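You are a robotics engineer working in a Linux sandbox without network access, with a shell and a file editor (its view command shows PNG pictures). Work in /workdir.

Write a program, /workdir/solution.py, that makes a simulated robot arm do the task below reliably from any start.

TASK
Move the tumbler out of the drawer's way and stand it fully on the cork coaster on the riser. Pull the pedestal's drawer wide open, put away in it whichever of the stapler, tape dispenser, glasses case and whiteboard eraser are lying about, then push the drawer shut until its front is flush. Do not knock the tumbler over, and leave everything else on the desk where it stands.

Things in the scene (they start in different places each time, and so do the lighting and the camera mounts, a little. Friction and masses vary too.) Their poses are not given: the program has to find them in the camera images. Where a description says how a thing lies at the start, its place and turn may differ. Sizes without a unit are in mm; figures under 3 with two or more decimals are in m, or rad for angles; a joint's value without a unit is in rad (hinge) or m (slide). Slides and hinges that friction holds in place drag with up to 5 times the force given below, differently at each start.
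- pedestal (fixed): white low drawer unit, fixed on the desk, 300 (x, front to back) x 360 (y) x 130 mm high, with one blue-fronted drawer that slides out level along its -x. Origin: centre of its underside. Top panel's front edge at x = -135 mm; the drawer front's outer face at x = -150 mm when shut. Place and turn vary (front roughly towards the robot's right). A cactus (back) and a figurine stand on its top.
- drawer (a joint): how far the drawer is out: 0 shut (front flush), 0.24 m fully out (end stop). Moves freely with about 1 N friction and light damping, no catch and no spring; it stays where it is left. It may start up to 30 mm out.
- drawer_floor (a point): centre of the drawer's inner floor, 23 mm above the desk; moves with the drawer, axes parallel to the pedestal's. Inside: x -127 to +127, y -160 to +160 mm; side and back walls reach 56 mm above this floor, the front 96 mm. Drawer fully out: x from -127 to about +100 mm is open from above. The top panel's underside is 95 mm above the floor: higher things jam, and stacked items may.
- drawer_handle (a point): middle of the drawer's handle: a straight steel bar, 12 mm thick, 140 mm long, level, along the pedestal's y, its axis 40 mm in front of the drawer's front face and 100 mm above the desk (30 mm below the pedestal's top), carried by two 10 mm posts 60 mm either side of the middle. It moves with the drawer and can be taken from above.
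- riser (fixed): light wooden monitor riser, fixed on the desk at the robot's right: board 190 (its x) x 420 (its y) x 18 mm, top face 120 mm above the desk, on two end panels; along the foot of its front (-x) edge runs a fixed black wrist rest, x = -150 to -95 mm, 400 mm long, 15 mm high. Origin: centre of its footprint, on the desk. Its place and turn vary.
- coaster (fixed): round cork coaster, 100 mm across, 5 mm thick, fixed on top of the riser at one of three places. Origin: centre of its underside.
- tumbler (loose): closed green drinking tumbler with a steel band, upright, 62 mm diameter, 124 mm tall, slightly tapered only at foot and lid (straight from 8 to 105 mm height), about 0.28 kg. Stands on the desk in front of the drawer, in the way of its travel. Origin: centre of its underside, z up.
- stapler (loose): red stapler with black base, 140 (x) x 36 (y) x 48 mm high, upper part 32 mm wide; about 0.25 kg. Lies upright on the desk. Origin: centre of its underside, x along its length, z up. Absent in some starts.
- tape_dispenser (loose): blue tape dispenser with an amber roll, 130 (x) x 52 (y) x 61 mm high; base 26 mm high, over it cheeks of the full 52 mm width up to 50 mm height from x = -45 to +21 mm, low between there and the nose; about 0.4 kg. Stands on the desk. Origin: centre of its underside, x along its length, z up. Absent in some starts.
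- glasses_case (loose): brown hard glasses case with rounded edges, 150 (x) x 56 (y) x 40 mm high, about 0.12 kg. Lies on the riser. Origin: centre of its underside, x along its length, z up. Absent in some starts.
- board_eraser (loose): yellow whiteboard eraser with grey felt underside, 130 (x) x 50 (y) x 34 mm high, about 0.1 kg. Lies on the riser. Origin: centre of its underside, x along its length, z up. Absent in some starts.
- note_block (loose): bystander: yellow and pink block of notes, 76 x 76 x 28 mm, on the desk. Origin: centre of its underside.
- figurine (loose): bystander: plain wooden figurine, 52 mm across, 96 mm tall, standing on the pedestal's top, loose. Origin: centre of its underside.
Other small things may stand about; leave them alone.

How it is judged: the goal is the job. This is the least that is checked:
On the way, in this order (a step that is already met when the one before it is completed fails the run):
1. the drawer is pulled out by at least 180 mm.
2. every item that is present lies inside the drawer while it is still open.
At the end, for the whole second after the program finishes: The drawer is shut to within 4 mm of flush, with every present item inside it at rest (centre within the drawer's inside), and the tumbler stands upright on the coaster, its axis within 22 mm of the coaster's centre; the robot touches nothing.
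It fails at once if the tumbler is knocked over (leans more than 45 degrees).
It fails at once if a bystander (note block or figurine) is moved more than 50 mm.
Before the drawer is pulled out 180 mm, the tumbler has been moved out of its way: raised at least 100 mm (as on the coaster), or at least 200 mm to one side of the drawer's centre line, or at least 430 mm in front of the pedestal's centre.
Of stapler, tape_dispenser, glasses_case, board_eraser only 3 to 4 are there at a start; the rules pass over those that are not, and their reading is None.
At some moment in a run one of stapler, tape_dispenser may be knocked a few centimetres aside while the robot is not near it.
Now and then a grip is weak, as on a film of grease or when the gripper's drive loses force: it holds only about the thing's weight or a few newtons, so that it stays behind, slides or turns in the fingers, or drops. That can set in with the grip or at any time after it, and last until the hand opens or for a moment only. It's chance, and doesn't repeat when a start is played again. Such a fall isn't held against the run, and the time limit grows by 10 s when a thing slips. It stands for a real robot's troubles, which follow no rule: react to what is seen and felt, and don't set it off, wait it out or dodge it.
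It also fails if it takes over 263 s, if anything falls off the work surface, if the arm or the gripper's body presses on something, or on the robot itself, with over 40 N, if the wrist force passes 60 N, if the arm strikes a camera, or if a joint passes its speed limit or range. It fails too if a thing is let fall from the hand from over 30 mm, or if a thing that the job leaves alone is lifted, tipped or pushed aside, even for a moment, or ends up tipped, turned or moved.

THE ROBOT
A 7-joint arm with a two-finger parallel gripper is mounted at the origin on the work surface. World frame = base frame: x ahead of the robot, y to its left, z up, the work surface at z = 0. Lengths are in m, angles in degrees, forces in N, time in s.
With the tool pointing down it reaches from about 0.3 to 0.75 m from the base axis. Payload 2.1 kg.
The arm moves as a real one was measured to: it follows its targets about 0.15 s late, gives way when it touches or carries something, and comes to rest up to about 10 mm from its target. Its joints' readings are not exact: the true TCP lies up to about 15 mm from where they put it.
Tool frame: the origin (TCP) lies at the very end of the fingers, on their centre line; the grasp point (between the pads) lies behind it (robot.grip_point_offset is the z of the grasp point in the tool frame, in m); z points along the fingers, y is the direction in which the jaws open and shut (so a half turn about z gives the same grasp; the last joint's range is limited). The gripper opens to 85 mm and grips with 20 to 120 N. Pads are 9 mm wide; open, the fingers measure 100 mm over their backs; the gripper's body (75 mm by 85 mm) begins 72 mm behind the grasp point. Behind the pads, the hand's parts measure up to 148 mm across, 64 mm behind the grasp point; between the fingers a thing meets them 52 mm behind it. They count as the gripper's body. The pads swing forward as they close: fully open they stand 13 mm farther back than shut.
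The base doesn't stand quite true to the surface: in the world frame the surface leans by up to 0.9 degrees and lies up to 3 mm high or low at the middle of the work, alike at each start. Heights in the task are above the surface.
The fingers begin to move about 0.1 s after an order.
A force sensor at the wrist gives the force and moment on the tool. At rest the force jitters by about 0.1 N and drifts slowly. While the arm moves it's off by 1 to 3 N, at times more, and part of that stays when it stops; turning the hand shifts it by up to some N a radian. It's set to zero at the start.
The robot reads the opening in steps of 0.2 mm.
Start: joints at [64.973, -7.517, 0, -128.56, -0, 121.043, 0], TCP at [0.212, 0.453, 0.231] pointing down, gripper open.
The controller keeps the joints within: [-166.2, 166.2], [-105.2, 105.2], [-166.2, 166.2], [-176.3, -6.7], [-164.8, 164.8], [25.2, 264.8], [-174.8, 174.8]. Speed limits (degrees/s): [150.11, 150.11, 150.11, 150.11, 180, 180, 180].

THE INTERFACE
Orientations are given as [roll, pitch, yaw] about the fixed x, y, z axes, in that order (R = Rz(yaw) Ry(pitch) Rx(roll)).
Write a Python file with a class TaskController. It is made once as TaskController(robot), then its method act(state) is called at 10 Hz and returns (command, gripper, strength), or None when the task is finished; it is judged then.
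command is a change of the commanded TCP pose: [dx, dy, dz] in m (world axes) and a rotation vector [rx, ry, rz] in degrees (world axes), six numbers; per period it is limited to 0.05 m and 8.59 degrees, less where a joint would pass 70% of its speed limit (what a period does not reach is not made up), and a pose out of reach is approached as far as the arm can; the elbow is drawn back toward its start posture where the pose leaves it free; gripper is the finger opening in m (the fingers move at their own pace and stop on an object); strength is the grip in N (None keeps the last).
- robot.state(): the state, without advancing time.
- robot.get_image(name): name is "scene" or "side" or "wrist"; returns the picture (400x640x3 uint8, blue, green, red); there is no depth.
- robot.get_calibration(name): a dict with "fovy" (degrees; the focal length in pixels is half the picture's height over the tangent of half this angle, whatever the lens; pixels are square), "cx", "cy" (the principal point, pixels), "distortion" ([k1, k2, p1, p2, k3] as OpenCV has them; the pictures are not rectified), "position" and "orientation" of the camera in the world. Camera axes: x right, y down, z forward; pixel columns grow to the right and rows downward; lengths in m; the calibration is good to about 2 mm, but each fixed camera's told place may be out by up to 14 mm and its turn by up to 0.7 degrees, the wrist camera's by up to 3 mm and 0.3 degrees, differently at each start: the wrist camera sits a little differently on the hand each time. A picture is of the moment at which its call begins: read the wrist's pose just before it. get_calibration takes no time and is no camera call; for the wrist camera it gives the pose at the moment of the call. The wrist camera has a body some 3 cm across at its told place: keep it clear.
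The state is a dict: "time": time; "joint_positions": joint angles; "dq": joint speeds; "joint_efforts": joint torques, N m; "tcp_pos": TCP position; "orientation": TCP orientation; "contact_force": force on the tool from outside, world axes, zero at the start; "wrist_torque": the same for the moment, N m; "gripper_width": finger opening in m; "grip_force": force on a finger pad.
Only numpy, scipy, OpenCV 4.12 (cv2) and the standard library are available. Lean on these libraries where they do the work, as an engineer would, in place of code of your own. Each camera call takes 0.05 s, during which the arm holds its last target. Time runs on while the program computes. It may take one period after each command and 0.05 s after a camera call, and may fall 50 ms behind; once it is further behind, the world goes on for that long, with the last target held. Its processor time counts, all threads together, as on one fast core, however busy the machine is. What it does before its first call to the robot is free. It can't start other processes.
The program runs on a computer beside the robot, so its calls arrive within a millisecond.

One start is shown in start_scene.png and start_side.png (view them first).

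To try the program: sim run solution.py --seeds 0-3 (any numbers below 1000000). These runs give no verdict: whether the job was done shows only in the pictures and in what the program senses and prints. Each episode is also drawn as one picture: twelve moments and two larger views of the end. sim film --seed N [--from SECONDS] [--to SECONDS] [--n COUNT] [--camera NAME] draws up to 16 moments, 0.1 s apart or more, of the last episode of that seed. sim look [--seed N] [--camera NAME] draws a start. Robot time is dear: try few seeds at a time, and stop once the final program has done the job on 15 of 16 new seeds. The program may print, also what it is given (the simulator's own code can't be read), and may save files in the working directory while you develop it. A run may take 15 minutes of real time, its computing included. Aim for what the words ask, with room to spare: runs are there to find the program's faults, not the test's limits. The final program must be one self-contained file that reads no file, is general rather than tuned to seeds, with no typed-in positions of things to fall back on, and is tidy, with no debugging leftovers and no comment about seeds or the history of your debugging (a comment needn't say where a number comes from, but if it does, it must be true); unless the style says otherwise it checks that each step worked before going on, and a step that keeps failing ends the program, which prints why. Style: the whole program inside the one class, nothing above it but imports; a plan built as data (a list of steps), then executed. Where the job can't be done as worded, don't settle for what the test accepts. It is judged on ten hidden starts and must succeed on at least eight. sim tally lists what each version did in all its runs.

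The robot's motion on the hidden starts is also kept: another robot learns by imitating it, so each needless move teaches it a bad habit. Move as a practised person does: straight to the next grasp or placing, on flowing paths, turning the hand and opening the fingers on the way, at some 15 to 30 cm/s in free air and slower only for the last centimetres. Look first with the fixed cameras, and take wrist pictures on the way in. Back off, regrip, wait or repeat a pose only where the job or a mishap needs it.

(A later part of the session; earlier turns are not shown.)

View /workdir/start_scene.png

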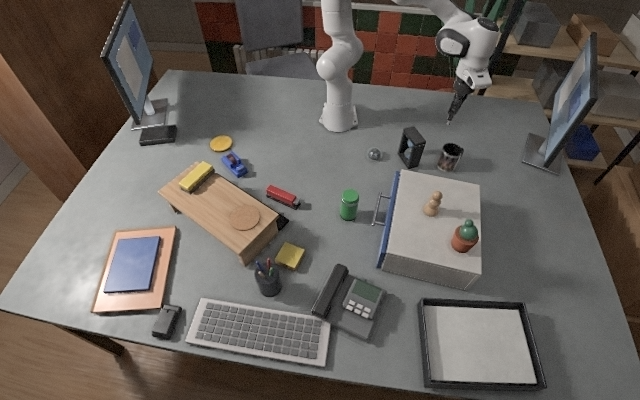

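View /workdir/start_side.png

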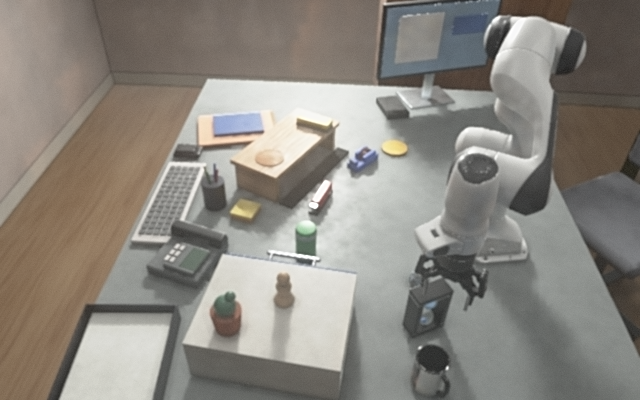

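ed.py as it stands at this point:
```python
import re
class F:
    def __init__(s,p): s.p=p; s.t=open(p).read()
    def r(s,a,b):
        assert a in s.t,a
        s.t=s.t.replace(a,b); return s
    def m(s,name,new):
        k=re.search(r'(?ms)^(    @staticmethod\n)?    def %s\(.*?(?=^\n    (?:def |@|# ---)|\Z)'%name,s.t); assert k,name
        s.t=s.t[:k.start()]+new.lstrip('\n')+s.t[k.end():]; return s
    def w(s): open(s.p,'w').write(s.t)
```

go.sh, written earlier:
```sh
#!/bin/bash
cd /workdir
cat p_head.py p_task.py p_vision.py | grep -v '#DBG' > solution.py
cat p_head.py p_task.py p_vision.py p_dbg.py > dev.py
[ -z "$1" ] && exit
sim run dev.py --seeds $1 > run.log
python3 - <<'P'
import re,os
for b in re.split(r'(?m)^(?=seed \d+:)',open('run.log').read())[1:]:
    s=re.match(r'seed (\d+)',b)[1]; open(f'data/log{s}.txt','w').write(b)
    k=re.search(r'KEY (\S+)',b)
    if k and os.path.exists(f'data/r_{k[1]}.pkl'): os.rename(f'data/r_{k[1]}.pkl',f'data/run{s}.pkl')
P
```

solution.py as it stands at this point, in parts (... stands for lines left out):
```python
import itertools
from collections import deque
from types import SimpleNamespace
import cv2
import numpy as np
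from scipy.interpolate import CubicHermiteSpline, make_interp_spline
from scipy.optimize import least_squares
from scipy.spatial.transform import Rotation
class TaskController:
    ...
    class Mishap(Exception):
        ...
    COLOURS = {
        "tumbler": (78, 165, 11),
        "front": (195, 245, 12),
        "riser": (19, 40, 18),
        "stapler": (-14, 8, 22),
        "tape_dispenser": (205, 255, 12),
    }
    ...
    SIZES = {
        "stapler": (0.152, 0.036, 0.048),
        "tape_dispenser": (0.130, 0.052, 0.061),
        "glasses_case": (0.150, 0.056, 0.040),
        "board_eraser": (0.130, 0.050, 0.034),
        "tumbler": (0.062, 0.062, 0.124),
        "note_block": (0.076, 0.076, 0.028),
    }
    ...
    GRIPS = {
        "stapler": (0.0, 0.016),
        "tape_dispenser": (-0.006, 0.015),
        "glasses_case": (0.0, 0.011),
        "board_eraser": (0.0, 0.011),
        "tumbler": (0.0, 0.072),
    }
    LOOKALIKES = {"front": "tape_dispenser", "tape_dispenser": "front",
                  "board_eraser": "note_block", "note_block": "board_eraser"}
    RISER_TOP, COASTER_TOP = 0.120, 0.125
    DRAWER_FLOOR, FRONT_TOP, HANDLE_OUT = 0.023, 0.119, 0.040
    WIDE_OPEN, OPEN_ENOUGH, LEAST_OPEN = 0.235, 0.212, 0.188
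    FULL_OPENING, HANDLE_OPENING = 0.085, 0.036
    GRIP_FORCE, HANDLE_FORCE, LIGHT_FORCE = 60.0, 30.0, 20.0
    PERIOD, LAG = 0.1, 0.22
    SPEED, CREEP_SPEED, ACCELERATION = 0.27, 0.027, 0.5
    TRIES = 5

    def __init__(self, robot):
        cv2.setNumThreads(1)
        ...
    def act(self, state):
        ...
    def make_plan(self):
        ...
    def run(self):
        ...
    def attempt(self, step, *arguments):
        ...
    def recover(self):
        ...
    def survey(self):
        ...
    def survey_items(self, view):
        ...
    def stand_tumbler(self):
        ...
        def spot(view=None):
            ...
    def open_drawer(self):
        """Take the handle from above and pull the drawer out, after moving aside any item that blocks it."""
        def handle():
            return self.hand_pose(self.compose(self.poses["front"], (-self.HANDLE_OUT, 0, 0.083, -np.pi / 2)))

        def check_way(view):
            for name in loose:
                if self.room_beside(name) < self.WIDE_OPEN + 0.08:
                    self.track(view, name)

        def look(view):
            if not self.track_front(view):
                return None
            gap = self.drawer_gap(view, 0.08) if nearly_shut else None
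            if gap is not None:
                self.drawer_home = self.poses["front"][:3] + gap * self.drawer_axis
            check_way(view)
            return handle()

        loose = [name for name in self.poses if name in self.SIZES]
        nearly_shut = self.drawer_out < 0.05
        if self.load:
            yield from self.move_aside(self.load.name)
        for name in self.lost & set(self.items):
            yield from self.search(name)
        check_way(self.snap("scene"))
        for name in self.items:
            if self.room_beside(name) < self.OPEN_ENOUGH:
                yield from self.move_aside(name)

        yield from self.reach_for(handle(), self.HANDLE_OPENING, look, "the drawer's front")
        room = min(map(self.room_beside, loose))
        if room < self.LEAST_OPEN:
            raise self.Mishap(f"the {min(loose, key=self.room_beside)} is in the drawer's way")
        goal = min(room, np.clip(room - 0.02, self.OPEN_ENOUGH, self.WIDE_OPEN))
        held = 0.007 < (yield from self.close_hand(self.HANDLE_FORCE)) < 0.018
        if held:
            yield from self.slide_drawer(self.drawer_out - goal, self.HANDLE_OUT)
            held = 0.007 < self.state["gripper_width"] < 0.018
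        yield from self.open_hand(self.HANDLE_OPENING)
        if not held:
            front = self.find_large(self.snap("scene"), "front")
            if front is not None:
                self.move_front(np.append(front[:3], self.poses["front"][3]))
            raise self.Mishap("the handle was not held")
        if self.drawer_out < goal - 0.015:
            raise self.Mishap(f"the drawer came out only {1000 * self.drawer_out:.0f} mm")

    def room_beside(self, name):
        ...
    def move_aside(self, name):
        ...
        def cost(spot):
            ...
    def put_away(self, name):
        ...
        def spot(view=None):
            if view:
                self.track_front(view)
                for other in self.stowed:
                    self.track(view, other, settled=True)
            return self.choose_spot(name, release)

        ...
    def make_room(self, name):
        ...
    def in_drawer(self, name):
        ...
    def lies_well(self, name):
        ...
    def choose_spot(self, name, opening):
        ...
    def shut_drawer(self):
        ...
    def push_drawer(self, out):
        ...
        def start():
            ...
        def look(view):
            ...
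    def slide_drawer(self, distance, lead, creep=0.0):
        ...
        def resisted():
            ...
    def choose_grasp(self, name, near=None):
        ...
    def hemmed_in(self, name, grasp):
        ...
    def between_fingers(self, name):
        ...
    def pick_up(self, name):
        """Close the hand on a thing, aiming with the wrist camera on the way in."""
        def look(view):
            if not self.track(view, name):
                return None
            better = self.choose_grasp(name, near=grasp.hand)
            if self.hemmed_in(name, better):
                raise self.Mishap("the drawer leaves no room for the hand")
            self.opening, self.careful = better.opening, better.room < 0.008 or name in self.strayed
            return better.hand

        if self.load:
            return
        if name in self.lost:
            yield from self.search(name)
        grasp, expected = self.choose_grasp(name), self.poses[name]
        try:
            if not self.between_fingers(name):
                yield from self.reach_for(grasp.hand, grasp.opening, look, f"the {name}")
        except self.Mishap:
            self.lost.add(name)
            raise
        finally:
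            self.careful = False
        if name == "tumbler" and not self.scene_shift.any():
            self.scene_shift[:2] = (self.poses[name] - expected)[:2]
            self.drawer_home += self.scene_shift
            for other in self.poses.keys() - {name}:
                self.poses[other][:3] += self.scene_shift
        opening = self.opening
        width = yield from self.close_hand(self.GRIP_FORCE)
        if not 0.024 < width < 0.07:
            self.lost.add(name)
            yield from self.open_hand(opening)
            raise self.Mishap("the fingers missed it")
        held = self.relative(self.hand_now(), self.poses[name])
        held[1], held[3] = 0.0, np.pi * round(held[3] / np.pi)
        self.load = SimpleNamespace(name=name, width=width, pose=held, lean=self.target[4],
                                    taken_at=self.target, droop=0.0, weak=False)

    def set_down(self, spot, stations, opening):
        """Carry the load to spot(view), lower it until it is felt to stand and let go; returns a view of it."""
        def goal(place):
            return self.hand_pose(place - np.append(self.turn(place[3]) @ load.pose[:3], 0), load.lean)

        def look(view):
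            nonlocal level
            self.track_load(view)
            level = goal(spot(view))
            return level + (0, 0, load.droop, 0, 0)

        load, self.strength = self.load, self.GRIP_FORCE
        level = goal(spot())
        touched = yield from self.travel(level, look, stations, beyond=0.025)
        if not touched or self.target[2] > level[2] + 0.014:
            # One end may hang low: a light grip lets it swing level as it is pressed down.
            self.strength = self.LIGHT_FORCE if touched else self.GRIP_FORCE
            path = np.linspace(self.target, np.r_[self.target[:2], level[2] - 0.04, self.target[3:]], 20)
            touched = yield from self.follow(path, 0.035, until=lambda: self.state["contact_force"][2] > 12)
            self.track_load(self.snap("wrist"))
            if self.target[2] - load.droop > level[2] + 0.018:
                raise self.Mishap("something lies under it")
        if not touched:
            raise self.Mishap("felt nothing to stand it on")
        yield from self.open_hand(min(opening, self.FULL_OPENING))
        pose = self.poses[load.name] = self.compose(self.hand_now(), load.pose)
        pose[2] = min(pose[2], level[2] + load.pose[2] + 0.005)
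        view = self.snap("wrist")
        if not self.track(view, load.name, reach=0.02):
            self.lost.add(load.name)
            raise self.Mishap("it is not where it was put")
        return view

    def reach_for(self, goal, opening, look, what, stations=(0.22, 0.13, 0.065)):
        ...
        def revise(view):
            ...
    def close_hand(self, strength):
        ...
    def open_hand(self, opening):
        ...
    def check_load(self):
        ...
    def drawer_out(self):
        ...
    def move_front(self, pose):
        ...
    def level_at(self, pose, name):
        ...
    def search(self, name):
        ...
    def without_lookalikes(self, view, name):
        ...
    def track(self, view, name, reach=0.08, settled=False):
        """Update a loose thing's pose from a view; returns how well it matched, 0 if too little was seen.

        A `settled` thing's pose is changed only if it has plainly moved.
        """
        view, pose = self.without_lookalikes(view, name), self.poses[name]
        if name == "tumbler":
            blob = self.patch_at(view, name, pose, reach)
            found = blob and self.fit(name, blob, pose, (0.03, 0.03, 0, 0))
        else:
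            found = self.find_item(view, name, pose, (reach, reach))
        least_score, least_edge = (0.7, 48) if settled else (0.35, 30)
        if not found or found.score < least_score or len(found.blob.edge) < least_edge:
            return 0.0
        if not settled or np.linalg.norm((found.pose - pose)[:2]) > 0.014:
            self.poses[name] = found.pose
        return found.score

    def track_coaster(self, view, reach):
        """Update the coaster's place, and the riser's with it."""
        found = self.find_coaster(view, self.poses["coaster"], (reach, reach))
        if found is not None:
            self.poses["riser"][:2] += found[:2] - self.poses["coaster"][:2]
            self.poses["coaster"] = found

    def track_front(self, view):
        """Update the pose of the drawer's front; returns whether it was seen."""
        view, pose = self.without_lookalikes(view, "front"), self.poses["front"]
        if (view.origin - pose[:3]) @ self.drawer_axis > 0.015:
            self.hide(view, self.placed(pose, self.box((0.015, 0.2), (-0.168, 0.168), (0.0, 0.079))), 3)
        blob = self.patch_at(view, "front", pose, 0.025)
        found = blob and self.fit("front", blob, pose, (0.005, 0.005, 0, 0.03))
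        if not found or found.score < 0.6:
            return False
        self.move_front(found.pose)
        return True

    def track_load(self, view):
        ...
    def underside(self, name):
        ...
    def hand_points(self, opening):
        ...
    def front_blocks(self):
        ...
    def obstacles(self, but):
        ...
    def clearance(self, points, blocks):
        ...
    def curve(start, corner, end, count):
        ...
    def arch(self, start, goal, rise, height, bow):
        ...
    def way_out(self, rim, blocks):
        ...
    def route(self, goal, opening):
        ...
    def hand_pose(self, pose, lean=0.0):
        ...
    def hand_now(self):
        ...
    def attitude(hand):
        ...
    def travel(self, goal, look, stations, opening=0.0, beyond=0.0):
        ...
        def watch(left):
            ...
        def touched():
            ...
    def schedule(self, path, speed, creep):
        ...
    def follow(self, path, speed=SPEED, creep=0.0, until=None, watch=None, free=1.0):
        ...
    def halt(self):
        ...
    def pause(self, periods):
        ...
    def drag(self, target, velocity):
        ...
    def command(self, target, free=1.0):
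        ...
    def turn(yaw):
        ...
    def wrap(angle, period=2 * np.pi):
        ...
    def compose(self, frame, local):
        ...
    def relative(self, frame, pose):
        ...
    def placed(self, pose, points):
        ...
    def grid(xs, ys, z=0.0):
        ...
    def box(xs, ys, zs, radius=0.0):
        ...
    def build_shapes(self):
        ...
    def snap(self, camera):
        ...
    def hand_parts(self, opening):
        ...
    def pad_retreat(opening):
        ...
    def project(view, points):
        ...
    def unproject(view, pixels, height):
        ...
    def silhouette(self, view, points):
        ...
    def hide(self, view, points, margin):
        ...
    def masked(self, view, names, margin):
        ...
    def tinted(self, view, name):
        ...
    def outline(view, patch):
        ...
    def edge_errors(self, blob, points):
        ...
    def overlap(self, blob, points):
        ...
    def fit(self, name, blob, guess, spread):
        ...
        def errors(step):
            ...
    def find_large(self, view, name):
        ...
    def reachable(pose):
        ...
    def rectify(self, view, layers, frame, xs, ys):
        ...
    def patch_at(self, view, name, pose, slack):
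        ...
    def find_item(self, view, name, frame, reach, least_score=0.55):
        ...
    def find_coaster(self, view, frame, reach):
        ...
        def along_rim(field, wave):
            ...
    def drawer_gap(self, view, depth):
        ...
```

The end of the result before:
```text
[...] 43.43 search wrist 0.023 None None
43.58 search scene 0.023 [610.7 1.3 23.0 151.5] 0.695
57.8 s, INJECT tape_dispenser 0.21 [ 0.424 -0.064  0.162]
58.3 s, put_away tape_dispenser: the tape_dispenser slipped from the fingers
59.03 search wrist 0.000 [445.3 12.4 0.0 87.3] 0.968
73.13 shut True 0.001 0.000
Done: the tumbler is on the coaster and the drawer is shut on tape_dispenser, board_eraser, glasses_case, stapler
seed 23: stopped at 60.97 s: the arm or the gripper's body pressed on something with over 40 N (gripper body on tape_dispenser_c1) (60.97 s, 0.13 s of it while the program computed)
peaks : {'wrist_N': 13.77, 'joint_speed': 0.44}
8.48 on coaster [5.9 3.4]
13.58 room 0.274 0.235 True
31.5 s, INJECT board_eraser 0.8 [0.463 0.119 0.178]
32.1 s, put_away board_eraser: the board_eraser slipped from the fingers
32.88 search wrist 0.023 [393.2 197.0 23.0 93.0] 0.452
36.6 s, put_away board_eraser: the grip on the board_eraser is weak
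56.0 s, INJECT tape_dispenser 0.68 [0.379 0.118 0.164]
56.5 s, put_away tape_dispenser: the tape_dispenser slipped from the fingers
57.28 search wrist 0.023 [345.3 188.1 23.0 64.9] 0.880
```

```bash
cd /workdir; tail -14 data/log23.txt; sim film --seed 23 --from 57.3 --to 60.9 --n 4 --camera wrist; cp $(ls -t pics/part*_23.png | head -1) a.png; grep -h MOVED data/log{13,20,23}.txt
python3 - <<'E'
from ed import F
F('p_dbg.py').r("import time, pickle,","import gzip, time, pickle,").r("pickle.dump((self._pics, self._shows, self._tr), open('data/r_%s.pkl' % k, 'wb'))","pickle.dump((self._pics[:74], [(a, b, c[::4, ::4], d) for a, b, c, d in self._shows], self._tr), open('data/r_%s.pkl' % k, 'wb'))").r(" or (np.linalg.norm(state['contact_force']) > 35)","").w()
F('ov.py').r("findContours(h,","findContours(cv2.resize(h,(640,400)),").w()
E
```

View /workdir/a.png

```text
    57.28   front [436.0 83.5 0.0 84.4] 0.535 75.739 66
    57.28 search wrist 0.023 [345.3 188.1 23.0 64.9] 0.880
    57.33   track tape_dispenser [345.3 188.1 23.0 64.8] 0.879 24.237 72 
    57.33 route 1 0.147 0.000 -0.003
    57.48   track tape_dispenser [345.2 188.2 23.0 64.7] 0.877 24.166 72 
    57.48    grasp [337.6 171.9 34.0 64.7 0.0] 0.085 0.003
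    58.13   track tape_dispenser [347.9 188.8 23.0 67.2] 0.872 26.448 72 
    58.13    grasp [336.3 161.1 34.0 67.2 0.0] 0.085 0.004
    59.08   track tape_dispenser [349.7 193.3 23.0 67.1] 0.833 40.134 67 
    59.08    grasp [338.1 165.7 34.0 67.1 0.0] 0.085 0.004
seed 13 drawn, picture: /workdir/pics/film_134_13.png
seed 20 drawn, picture: /workdir/pics/film_134_20.png
seed 23 drawn, picture: /workdir/pics/film_134_23.png
3 run
picture: /workdir/pics/part_3_23.png
    64.96   track stapler [379.1 -292.4 0.0 409.1] 0.790 3.103 72 MOVED
    71.56   track board_eraser [538.0 84.9 18.2 85.7] 0.547 1.164 35 MOVED
    41.53   track glasses_case [510.4 210.9 21.3 74.6] 0.899 16.090 53 MOVED
    49.33   track glasses_case [494.7 207.0 21.3 83.9] 0.980 1.570 38 MOVED
    49.33   track board_eraser [376.5 188.0 22.7 -82.6] 0.355 74.556 72 MOVED
    50.93   track tape_dispenser [483.6 -102.9 0.0 779.8] 0.892 4.072 72 MOVED
    56.13   track glasses_case [497.3 215.8 21.3 87.0] 0.965 3.527 47 MOVED
```

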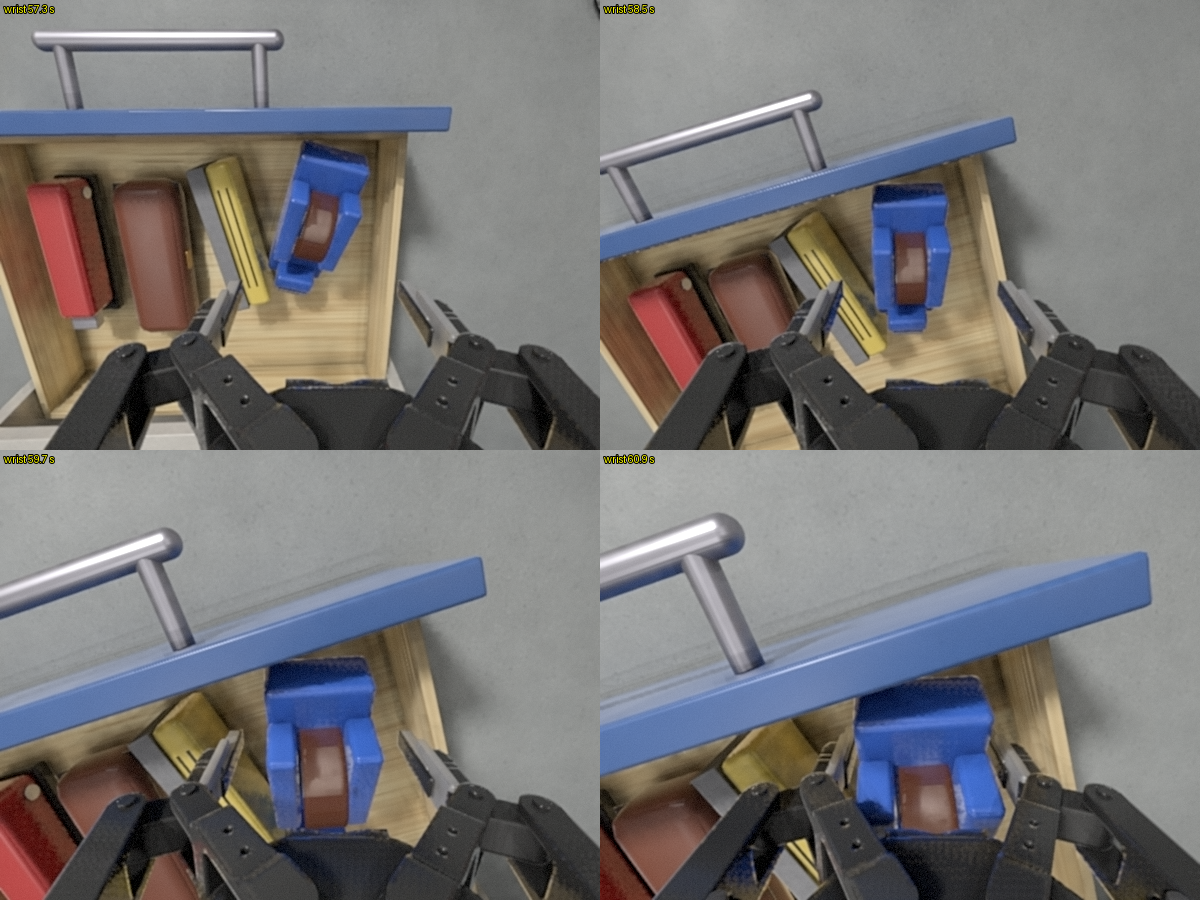

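```bash
cd /workdir; python3 - <<'E'
from ed import F
t=F('p_task.py')
t.r("        width = yield from self.close_hand(self.GRIP_FORCE)\n","        # A fallen thing may be propped up high enough to meet the knuckles.\n        width = yield from self.close_hand(self.GENTLE_FORCE if name in self.strayed else self.GRIP_FORCE)\n")
t.r("self.HANDLE_FORCE","self.GENTLE_FORCE").r("taken_at=self.target,","strength=self.strength, taken_at=self.target,")
t.r("self.load, self.GRIP_FORCE","self.load, self.load.strength").r("if touched else self.GRIP_FORCE","if touched else load.strength")
t.r("def track_front(self, view):","def track_front(self, view, reach=0.025):").r('pose, 0.025)\n        found','pose, reach)\n        found').r("(0.005, 0.005, 0, 0.03)","(reach / 5, reach / 5, 0, 0.03)")
t.r("                    self.track_front(view)\n                view, level","                    self.track_front(view, 0.06)\n                view, level")
t.w()
F('p_head.py').r("HANDLE_FORCE","GENTLE_FORCE").w()
E
./go.sh; sed -n 78,600p solution.py; awk 'length>120{print FILENAME": "FNR}' solution.py; wc -l solution.py
```

```text
        self.state = self.target = self.sent = None
        self.error, self.trim = np.zeros((2, 6))
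        self.history = deque(maxlen=8)
        self.program = self.run()

    def act(self, state):
        self.state = state
        return next(self.program, None)

    # ---------------------------------------------------------------------- plan

    def make_plan(self):
        """The job as a list of (step, arguments...); the item nearest the drawer goes last, when it has most room."""
        distance = {name: np.linalg.norm((self.poses[name] - self.poses["front"])[:3]) for name in self.items}
        order = sorted(self.items, key=lambda name: (self.poses[name][2], distance[name]), reverse=True)
        return [(self.stand_tumbler,),
                (self.open_drawer,),
                *[(self.put_away, name) for name in order],
                (self.shut_drawer,)]

    def run(self):
        self.target = np.r_[self.state["tcp_pos"], np.radians(self.state["orientation"][2]), 0.0]
        self.sent = self.target[:3].copy(), self.attitude(self.target)
        self.history.append((self.state["time"] - 1.0, self.target))
        if not (yield from self.attempt(self.survey)):
            return
        for step in self.make_plan():
            if not (yield from self.attempt(*step)):
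                return
        print("Done: the tumbler is on the coaster and the drawer is shut on", ", ".join(self.items))

    def attempt(self, step, *arguments):
        """Carry out a step, again after a mishap; returns whether it worked."""
        label = " ".join([step.__name__, *arguments])
        for _ in range(self.TRIES):
            try:
                yield from step(*arguments)
                return True
            except self.Mishap as mishap:
                print(f"{self.state['time']:.1f} s, {label}: {mishap}")
                yield from self.recover()
        print(f"Giving up: {label} failed {self.TRIES} times, for the reasons above")
        return False

    def recover(self):
        """After a mishap, put a weakly held thing back where it was taken, or else let things come to rest."""
        if not (self.load and self.load.weak):
            yield from self.pause(6)
            return
        self.halt()
        path = np.linspace(self.target, self.load.taken_at, 20)
        yield from self.follow(path, 0.1, until=lambda: self.state["contact_force"][2] > 8)
        yield from self.pause(2)
        yield from self.open_hand(self.load.width + 0.018)

    # --------------------------------------------------------------------- steps

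    def survey(self):
        """Find everything with the fixed cameras and share out the drawer's width among the items."""
        view = self.snap("scene")
        for name in ("tumbler", "front", "riser"):
            self.poses[name] = self.find_large(view, name)
            if self.poses[name] is None:
                raise self.Mishap(f"cannot see the {name}")
        if self.relative(self.poses["front"], self.poses["tumbler"])[0] > 0:
            self.poses["front"] = self.compose(self.poses["front"], (0.015, 0, 0, np.pi))
        if self.relative(self.poses["riser"], np.zeros(4))[0] > 0:
            self.poses["riser"][3] += np.pi
        self.drawer_axis = self.turn(self.poses["front"][3])[:, 0]
        self.drawer_home = self.poses["front"][:3].copy()

        self.survey_items(view)
        board = self.poses["riser"] + (0, 0, self.COASTER_TOP, 0)
        self.poses["coaster"] = self.find_coaster(view, board, (0.046, 0.17))
        if self.poses["coaster"] is None:
            raise self.Mishap("cannot see the coaster")

        widths = np.array([self.SIZES[name][1] for name in self.items])
        gap = (0.304 - widths.sum()) / (len(widths) + 1)
        self.slots = dict(zip(self.items, 0.152 - np.cumsum(widths + gap) + widths / 2))
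        yield self.command(self.target)

    def survey_items(self, view):
        """Look for the loose things on and about the riser; the side camera gives a second opinion on absent ones."""
        board = self.poses["riser"] + (0, 0, self.RISER_TOP, 0)
        before = self.compose(self.poses["riser"], (-0.2, 0.1, 0, 0))
        beside = self.compose(self.poses["riser"], (-0.1, 0.36, 0, 0))
        hues = self.rectify(view, [view.hue], board, np.linspace(-0.08, 0.08), np.linspace(-0.19, 0.19))
        wood = float(np.median(hues))
        yellow = (wood + 7, 75, 25)
        self.colours.update(glasses_case=(3, wood - 9, 12), board_eraser=yellow, note_block=yellow)
        side = self.snap("side")
        for name, frame, reach in (("stapler", before, (0.25, 0.42)), ("tape_dispenser", before, (0.25, 0.42)),
                                   ("glasses_case", board, (0.06, 0.19)), ("board_eraser", board, (0.06, 0.19)),
                                   ("note_block", beside, (0.28, 0.24))):
            found = self.find_item(self.without_lookalikes(view, name), name, frame, reach)
            if found and name == "board_eraser":
                # The drawer's wood is yellower than the riser's: split its hue and the eraser's midway.
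                inside = cv2.fillConvexPoly(np.zeros_like(view.hidden), found.blob.hull, 1) > 0
                self.colours[name] = (float(wood + 5 + np.percentile(view.hue[inside], 75)) / 2, *yellow[1:])
            found = found or self.find_item(self.without_lookalikes(side, name), name, frame, reach, 0.78)
            if found:
                self.poses[name] = found.pose
        # In their order across the drawer: the tall ones by the walls.
        self.items = [name for name in ("tape_dispenser", "board_eraser", "glasses_case", "stapler")
                      if name in self.poses]

    def stand_tumbler(self):
        """Carry the tumbler to the middle of the coaster."""
        def spot(view=None):
            if view:
                self.track_coaster(view, next(reaches))
            coaster = self.poses["coaster"]
            azimuth = np.arctan2(coaster[1], coaster[0])
            return np.append(coaster[:3], np.clip(yaw, azimuth - 2.2, azimuth + 2.2))

        yield from self.pick_up("tumbler")
        yaw, reaches = self.target[3], iter((0.03, 0.03, 0.016))
        view = yield from self.set_down(spot, (0.17, 0.11, 0.045), self.FULL_OPENING)
        self.track_coaster(self.masked(view, ["tumbler"], 4), 0.012)
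        offset = (self.poses["tumbler"] - self.poses["coaster"])[:2]
        if np.linalg.norm(offset) > 0.015:
            raise self.Mishap("the tumbler stands off the coaster's middle")
        felt_higher = np.clip(self.poses["tumbler"][2] - self.COASTER_TOP, -0.006, 0.006)
        for name in self.items:
            self.poses[name][2] += felt_higher * self.poses[name][2] / self.RISER_TOP

    def open_drawer(self):
        """Take the handle from above and pull the drawer out, after moving aside any item that blocks it."""
        def handle():
            return self.hand_pose(self.compose(self.poses["front"], (-self.HANDLE_OUT, 0, 0.083, -np.pi / 2)))

        def check_way(view):
            for name in loose:
                if self.room_beside(name) < self.WIDE_OPEN + 0.08:
                    self.track(view, name)

        def look(view):
            if not self.track_front(view):
                return None
            gap = self.drawer_gap(view, 0.08) if nearly_shut else None
            if gap is not None:
                self.drawer_home = self.poses["front"][:3] + gap * self.drawer_axis
            check_way(view)
            return handle()

        loose = [name for name in self.poses if name in self.SIZES]
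        nearly_shut = self.drawer_out < 0.05
        if self.load:
            yield from self.move_aside(self.load.name)
        for name in self.lost & set(self.items):
            yield from self.search(name)
        check_way(self.snap("scene"))
        for name in self.items:
            if self.room_beside(name) < self.OPEN_ENOUGH:
                yield from self.move_aside(name)

        yield from self.reach_for(handle(), self.HANDLE_OPENING, look, "the drawer's front")
        room = min(map(self.room_beside, loose))
        if room < self.LEAST_OPEN:
            raise self.Mishap(f"the {min(loose, key=self.room_beside)} is in the drawer's way")
        goal = min(room, np.clip(room - 0.02, self.OPEN_ENOUGH, self.WIDE_OPEN))
        held = 0.007 < (yield from self.close_hand(self.GENTLE_FORCE)) < 0.018
        if held:
            yield from self.slide_drawer(self.drawer_out - goal, self.HANDLE_OUT)
            held = 0.007 < self.state["gripper_width"] < 0.018
        yield from self.open_hand(self.HANDLE_OPENING)
        if not held:
            front = self.find_large(self.snap("scene"), "front")
            if front is not None:
                self.move_front(np.append(front[:3], self.poses["front"][3]))
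            raise self.Mishap("the handle was not held")
        if self.drawer_out < goal - 0.015:
            raise self.Mishap(f"the drawer came out only {1000 * self.drawer_out:.0f} mm")

    def room_beside(self, name):
        """How far out the drawer may come and still keep clear of a thing on the desk."""
        rim = self.placed(self.relative(self.poses["front"], self.poses[name]), self.underside(name))
        ahead = rim[(abs(rim[:, 1]) < 0.195) & (rim[:, 0] < 0) & (rim[:, 2] < 0.06)]
        return self.drawer_out - ahead[:, 0].max(initial=-1.0) - 0.015

    def move_aside(self, name):
        """Shift an item that lies in the drawer's way to the nearest bare place on the desk."""
        def cost(spot):
            clutter, = self.rectify(view, [busy], spot, np.linspace(-0.09, 0.09, 37), np.linspace(-0.05, 0.05, 21))
            room = self.clearance(self.placed(spot, body), blocks).min()
            return np.linalg.norm((spot - pose) * (1, 1, 1, 0.05)) + 20 * max(0.025 - room, 0) + clutter.mean()

        pose, view = self.poses[name], self.masked(self.snap("scene"), self.items + ["riser"], 6)
        busy = np.float32(((view.chroma > 25) | (cv2.Canny(np.uint8(view.value.clip(0, 255)), 60, 120) > 0)) > view.hidden)
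        sweep = (self.poses["front"], (self.drawer_out - self.WIDE_OPEN - 0.03, 0), (-0.18, 0.18), self.FRONT_TOP)
        blocks = self.obstacles(name) + [sweep]
        body = np.vstack([self.underside(name), self.hand_points(self.FULL_OPENING)])
        azimuths = np.arctan2(pose[1], pose[0]) + np.linspace(-1, 1, 21)
        best = min((np.array([radius * np.cos(azimuth), radius * np.sin(azimuth), pose[2], pose[3] + turn])
                    for radius in np.linspace(0.32, 0.52, 5) for azimuth in azimuths for turn in (-0.6, 0, 0.6)), key=cost)
        yield from self.pick_up(name)
        best[3] = self.target[3] + self.wrap(best[3] - self.target[3], np.pi)
        yield from self.set_down(lambda view=None: best, (0.1,), self.load.width + 0.02)

    def put_away(self, name):
        """Lay an item in the drawer, lengthwise to the drawer's travel."""
        def spot(view=None):
            if view:
                self.track_front(view)
                for other in self.stowed:
                    self.track(view, other, settled=True)
            return self.choose_spot(name, release)

        if name in self.lost:
            yield from self.search(name)
        if not self.load and not self.in_drawer(name):
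            yield from self.make_room(name)
        if self.drawer_out < self.LEAST_OPEN - 0.015:
            yield from self.open_drawer()
        if self.load or not self.lies_well(name):
            yield from self.pick_up(name)
            release = self.load.width + 0.012
            yield from self.set_down(spot, (0.19, 0.1), release)
            if not self.in_drawer(name):
                raise self.Mishap("it does not lie on the drawer's floor")
        self.stowed.append(name)

    def make_room(self, name):
        """If an item has come to lie too close to the open drawer, push that in a little and shift the item."""
        if self.poses[name][2] < self.DRAWER_FLOOR and name not in self.strayed:
            self.track(self.snap("scene"), name, settled=True)
        if self.hemmed_in(name, self.choose_grasp(name)):
            yield from self.push_drawer(self.drawer_out - 0.08)
            yield from self.move_aside(name)

    def in_drawer(self, name):
        x, y, z, _ = self.relative(self.poses["front"], self.poses[name])
        return 0.03 < x < 0.26 and abs(y) < 0.155 and z < self.DRAWER_FLOOR + 0.02

    def lies_well(self, name):
        """Whether an item has fallen flat into the drawer and is best left as it lies."""
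        if not self.in_drawer(name) or self.track(self.snap("wrist"), name) < 0.82:
            return False
        if self.clearance(self.placed(self.poses[name], self.underside(name)), self.obstacles(name)).min() < -0.008:
            return False
        across = self.placed(self.relative(self.poses["front"], self.poses[name]), self.underside(name))[:, 1]
        waiting = set(self.items) - {name, *self.stowed}
        in_the_way = any(abs(across - self.slots[other]).min() < self.SIZES[other][1] / 2 + 0.012 for other in waiting)
        return not in_the_way or self.choose_grasp(name).room < -0.004

    def choose_spot(self, name, opening):
        """The place on the drawer's floor, nearest to an item's own, that has room for it and the fingers."""
        front = self.poses["front"]
        own = self.compose(front, (0.016 + self.drawer_out / 2, self.slots[name], self.DRAWER_FLOOR, 0))
        hand = np.r_[-self.load.pose[:3], 0, self.load.lean]
        body = self.placed(own, np.vstack([self.underside(name), self.placed(hand, self.hand_points(opening))]))
        shifts = self.grid((0, -0.02, 0.02), np.arange(-0.26, 0.26, 0.004)).reshape(-1, 3)
        shifts = shifts[abs(shifts[:, 1] + self.slots[name]) < 0.135] @ self.turn(front[3]).T
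        room = self.clearance(body + shifts[:, None], self.obstacles(name)).min(1)
        best = np.argmin(np.maximum(0.006 - room, 0) + 0.05 * np.linalg.norm(shifts, axis=1) + (room < -0.002))
        return own + np.append(shifts[best], 0)

    def shut_drawer(self):
        """Push the drawer in until it stops, withdraw, and see that its front is flush."""
        stopped = yield from self.push_drawer(-0.025)
        left = self.drawer_out
        back = self.target - np.r_[0.02 * self.drawer_axis, 0, 0]
        yield from self.follow(self.curve(self.target, back, back + (0, 0, 0.14, 0, 0), 20))
        view = self.snap("wrist")
        gap = self.drawer_gap(view, 0.04) if self.track_front(view) else None
        if not stopped or (left > 0.012 if gap is None else gap > 0.003):
            raise self.Mishap("the drawer is not flush")

    # ------------------------------------------------------------------ handling

    def push_drawer(self, out):
        """Push the handle with the fingertips until the drawer is `out` that far; returns whether it met a stop."""
        def start():
            return self.hand_pose(self.compose(self.poses["front"], (-lead - run_up, 0, 0.082, 0)))

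        def look(view):
            self.track_front(view)
            return start()

        lead, run_up = self.HANDLE_OUT + 0.0105, 0.018
        yield from self.travel(start(), look, (0.12,), opening=min(self.opening, 0.07))
        return (yield from self.slide_drawer(self.drawer_out + run_up - out, lead, max(0.007 - out, 0)))

    def slide_drawer(self, distance, lead, creep=0.0):
        """Move the hand along the drawer's travel, `lead` ahead of its front; returns whether it met a stop."""
        def resisted():
            places.append(self.state["tcp_pos"] @ inward)
            stalled = len(places) > 6 and abs(places[-1] - places[-2]) < 0.002
            return np.sign(distance) * (calm - self.state["contact_force"]) @ inward > (13 if stalled else 28)

        front, inward = self.poses["front"], self.drawer_axis
        calm, places = self.state["contact_force"], []
        free = 1.0 if distance > 0 else np.pad(np.outer(inward, inward), (0, 3))
        path = np.linspace(self.target, self.target + np.r_[distance * inward, 0, 0], 60)
        stopped = yield from self.follow(path, speed=0.18, creep=creep, until=resisted, free=free)
        yield from self.pause(1 if stopped else 2)
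        moved = (self.state["tcp_pos"] - front[:3]) @ inward + lead
        self.move_front(front + np.append(moved * inward, 0))
        return stopped

    def choose_grasp(self, name, near=None):
        """The hand pose and opening that take a thing with room to spare and little turning.

        With `near`, the hand stays the same way round as in that pose.
        """
        pose, (along, height), width = self.poses[name], self.GRIPS[name], self.SIZES[name][1]
        if name == "tumbler":
            # The camera is to lead the way to the coaster.
            away = pose - self.poses["coaster"]
            easy_yaw, shifts, leans = np.arctan2(away[1], away[0]), (0,), (0,)
            yaws = easy_yaw + np.radians(np.arange(-90, 91, 15)) if near is None else (near[3],)
        else:
            easy_yaw = (self.target[3] + np.arctan2(self.drawer_axis[1], self.drawer_axis[0])) / 2
            shifts = 0.012 * (np.arange(-2, 2) if name == "tape_dispenser" else np.arange(-3, 4))
            leans = 0.2 * np.arange(-2, 3)
            yaws = (pose[3], pose[3] + np.pi) if near is None else (near[3] + self.wrap(pose[3] - near[3], np.pi),)
        options = []
        for margin, yaw, shift, lean in itertools.product((0.03, 0.016), yaws, shifts, leans):
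            place = self.placed(pose, np.array([along + shift, 0, height - self.pad_retreat(width)]))
            hand = self.hand_pose(np.append(place, yaw), lean)
            twisted = abs(hand[3] - np.arctan2(hand[1], hand[0])) > 2.5
            cost = 0.002 * abs(hand[3] - easy_yaw) + 0.25 * abs(shift) + 0.012 * abs(lean) - 0.2 * margin + twisted
            opening = min(width + margin + 0.02 * (name in self.strayed), self.FULL_OPENING)
            options.append(SimpleNamespace(hand=hand, opening=opening, cost=cost))
        blocks, best = self.obstacles(name), None
        for option in sorted(options, key=lambda option: option.cost):
            if best and option.cost >= best.cost:
                break
            option.body = self.placed(option.hand, self.hand_points(option.opening))
            option.room = self.clearance(option.body, blocks).min()
            option.cost += max(0.012 - option.room, 0) + 2 * max(0.004 - option.room, 0)
            best = option if not best or option.cost < best.cost else best
        return best

    def hemmed_in(self, name, grasp):
        """Whether the open drawer leaves no room for a grasp of an item on the desk."""
        ahead = self.relative(self.poses["front"], self.poses[name])[0] < 0 and self.drawer_out > 0.1
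        return ahead and self.clearance(grasp.body, self.front_blocks()).min() < 0.002

    def between_fingers(self, name):
        """Whether the hand already stands where it can grip a thing."""
        if np.linalg.norm((self.poses[name] - self.target[:4])[:3]) > 0.08 or not self.track(self.snap("wrist"), name):
            return False
        miss = self.choose_grasp(name, near=self.target).hand - self.target
        return np.linalg.norm(miss * (1, 1, 1, 0.05, 0)) < 0.008

    def pick_up(self, name):
        """Close the hand on a thing, aiming with the wrist camera on the way in."""
        def look(view):
            if not self.track(view, name):
                return None
            better = self.choose_grasp(name, near=grasp.hand)
            if self.hemmed_in(name, better):
                raise self.Mishap("the drawer leaves no room for the hand")
            self.opening, self.careful = better.opening, better.room < 0.008 or name in self.strayed
            return better.hand

        if self.load:
            return
        if name in self.lost:
            yield from self.search(name)
        grasp, expected = self.choose_grasp(name), self.poses[name]
        try:
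            if not self.between_fingers(name):
                yield from self.reach_for(grasp.hand, grasp.opening, look, f"the {name}")
        except self.Mishap:
            self.lost.add(name)
            raise
        finally:
            self.careful = False
        if name == "tumbler" and not self.scene_shift.any():
            self.scene_shift[:2] = (self.poses[name] - expected)[:2]
            self.drawer_home += self.scene_shift
            for other in self.poses.keys() - {name}:
                self.poses[other][:3] += self.scene_shift
        opening = self.opening
        # A fallen thing may be propped up high enough to meet the knuckles.
        width = yield from self.close_hand(self.GENTLE_FORCE if name in self.strayed else self.GRIP_FORCE)
        if not 0.024 < width < 0.07:
            self.lost.add(name)
            yield from self.open_hand(opening)
            raise self.Mishap("the fingers missed it")
        held = self.relative(self.hand_now(), self.poses[name])
        held[1], held[3] = 0.0, np.pi * round(held[3] / np.pi)
        self.load = SimpleNamespace(name=name, width=width, pose=held, lean=self.target[4],
                                    strength=self.strength, taken_at=self.target, droop=0.0, weak=False)

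    def set_down(self, spot, stations, opening):
        """Carry the load to spot(view), lower it until it is felt to stand and let go; returns a view of it."""
        def goal(place):
            return self.hand_pose(place - np.append(self.turn(place[3]) @ load.pose[:3], 0), load.lean)

        def look(view):
            nonlocal level
            self.track_load(view)
            level = goal(spot(view))
            return level + (0, 0, load.droop, 0, 0)

        load, self.strength = self.load, self.load.strength
        level = goal(spot())
        touched = yield from self.travel(level, look, stations, beyond=0.025)
        if not touched or self.target[2] > level[2] + 0.014:
            # One end may hang low: a light grip lets it swing level as it is pressed down.
            self.strength = self.LIGHT_FORCE if touched else load.strength
            path = np.linspace(self.target, np.r_[self.target[:2], level[2] - 0.04, self.target[3:]], 20)
            touched = yield from self.follow(path, 0.035, until=lambda: self.state["contact_force"][2] > 12)
            self.track_load(self.snap("wrist"))
            if self.target[2] - load.droop > level[2] + 0.018:
                raise self.Mishap("something lies under it")
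        if not touched:
            raise self.Mishap("felt nothing to stand it on")
        yield from self.open_hand(min(opening, self.FULL_OPENING))
        pose = self.poses[load.name] = self.compose(self.hand_now(), load.pose)
        pose[2] = min(pose[2], level[2] + load.pose[2] + 0.005)
        view = self.snap("wrist")
        if not self.track(view, load.name, reach=0.02):
            self.lost.add(load.name)
            raise self.Mishap("it is not where it was put")
        return view

    def reach_for(self, goal, opening, look, what, stations=(0.22, 0.13, 0.065)):
        """Bring the empty hand to a thing that `look` must have seen before the last centimetres."""
        def revise(view):
            aims.append(look(view))
            if len(aims) == len(stations) and all(aim is None for aim in aims):
                raise self.Mishap(f"the wrist camera does not see {what}")
            return aims[-1]

        aims = []
        if (yield from self.travel(goal, revise, stations, opening=opening)):
            if self.target[2] > goal[2] + 0.012:
                raise self.Mishap(f"the hand met something on its way down to {what}")
            yield self.command(self.target + (0, 0, 0.008, 0, 0))

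    def close_hand(self, strength):
        """Close the fingers until they stand still; returns their opening."""
        self.opening, self.strength = 0.0, strength
        for period in range(15):
            before = self.state["gripper_width"]
            yield self.command(self.target, free=float(period < 2))
            if period > 1 and before - self.state["gripper_width"] < 0.001:
                break
        return self.state["gripper_width"]

    def open_hand(self, opening):
        self.load, self.opening = None, opening
        for _ in range(10):
            yield from self.pause(1)
            if self.state["gripper_width"] > opening - 0.004:
                return

    def check_load(self):
        """Notice when the fingers have shut on nothing, or their grip gives way before the load is carried off."""
        load = self.load
        if self.state["gripper_width"] < min(load.width - 0.012, 0.6 * load.width):
            pose = self.poses[load.name] = self.compose(self.hand_now(), load.pose)
            pose[2] = self.level_at(pose, load.name)
            self.lost.add(load.name)
            self.load, self.opening = None, self.FULL_OPENING
            raise self.Mishap(f"the {load.name} slipped from the fingers")
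        just_taken = (abs(self.state["tcp_pos"] - load.taken_at[:3]) < (0.012, 0.012, 0.04)).all()
        if just_taken and self.state["grip_force"] < 0.78 * self.strength and not load.weak:
            load.weak = True
            raise self.Mishap(f"the grip on the {load.name} is weak")

    # ------------------------------------------------------------ keeping track

    @property
    def drawer_out(self):
        return (self.drawer_home - self.poses["front"][:3]) @ self.drawer_axis

    def move_front(self, pose):
        """Note a new pose of the drawer's front; what lies in the drawer goes with it."""
        for name in self.stowed:
            self.poses[name] = self.compose(pose, self.relative(self.poses["front"], self.poses[name]))
        self.poses["front"] = pose

    def level_at(self, pose, name):
        """Height of what a thing would lie on at this place."""
        for other in set(self.items) - {name}:
            if (abs(self.relative(self.poses[other], pose)[:2]) < np.array(self.SIZES[other][:2]) / 2 + 0.008).all():
                return self.poses[other][2] + self.SIZES[other][2]
        x, y, _, _ = self.relative(self.poses["front"], pose)
        if abs(y) < 0.18 and 0 < x < self.drawer_out + 0.3:
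            return self.DRAWER_FLOOR if x < self.drawer_out + 0.03 else 0.13
        x, y, _, _ = self.relative(self.poses["riser"], pose)
        return self.RISER_TOP if abs(x) < 0.095 and abs(y) < 0.21 else 0.0

    def search(self, name):
        """Find a thing that is no longer where it was believed to be, rising for a wider view if need be."""
        self.strayed.add(name)
        for cameras in (("wrist", "scene"), ("wrist", "scene", "side")):
            for camera in cameras:
                view = self.snap(camera)
                yield from self.pause(1)
                if camera == "wrist" and self.drawer_out > 0.1:
                    self.track_front(view, 0.06)
                view, level = self.without_lookalikes(view, name), self.poses[name][2]
                for _ in range(3):
                    found = self.find_item(view, name, np.r_[self.poses[name][:2], level, 0], (0.22, 0.22))
                    if not found:
                        break
                    level = self.level_at(found.pose, name)
                    if abs(level - found.pose[2]) < 0.03:
                        self.poses[name] = np.r_[found.pose[:2], level, found.pose[3]]
                        self.lost.remove(name)
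                        return
            above = self.hand_pose(np.r_[self.target[:2], max(0.3, self.target[2] + 0.01), self.target[3]])
            yield from self.follow(np.linspace(self.target, above, 20))
        raise self.Mishap(f"cannot find the {name}")

    def without_lookalikes(self, view, name):
        """A view in which the other known thing of about this thing's colour is hidden."""
        other = self.LOOKALIKES.get(name)
        standing = other in self.poses and not (self.load and self.load.name == other)
        return self.masked(view, [other] if standing else [], 4)

    def track(self, view, name, reach=0.08, settled=False):
        """Update a loose thing's pose from a view; returns how well it matched, 0 if too little was seen.

        A `settled` thing's pose is changed only if it has plainly moved.
        """
solution.py: 267
solution.py: 273
1178 solution.py
```

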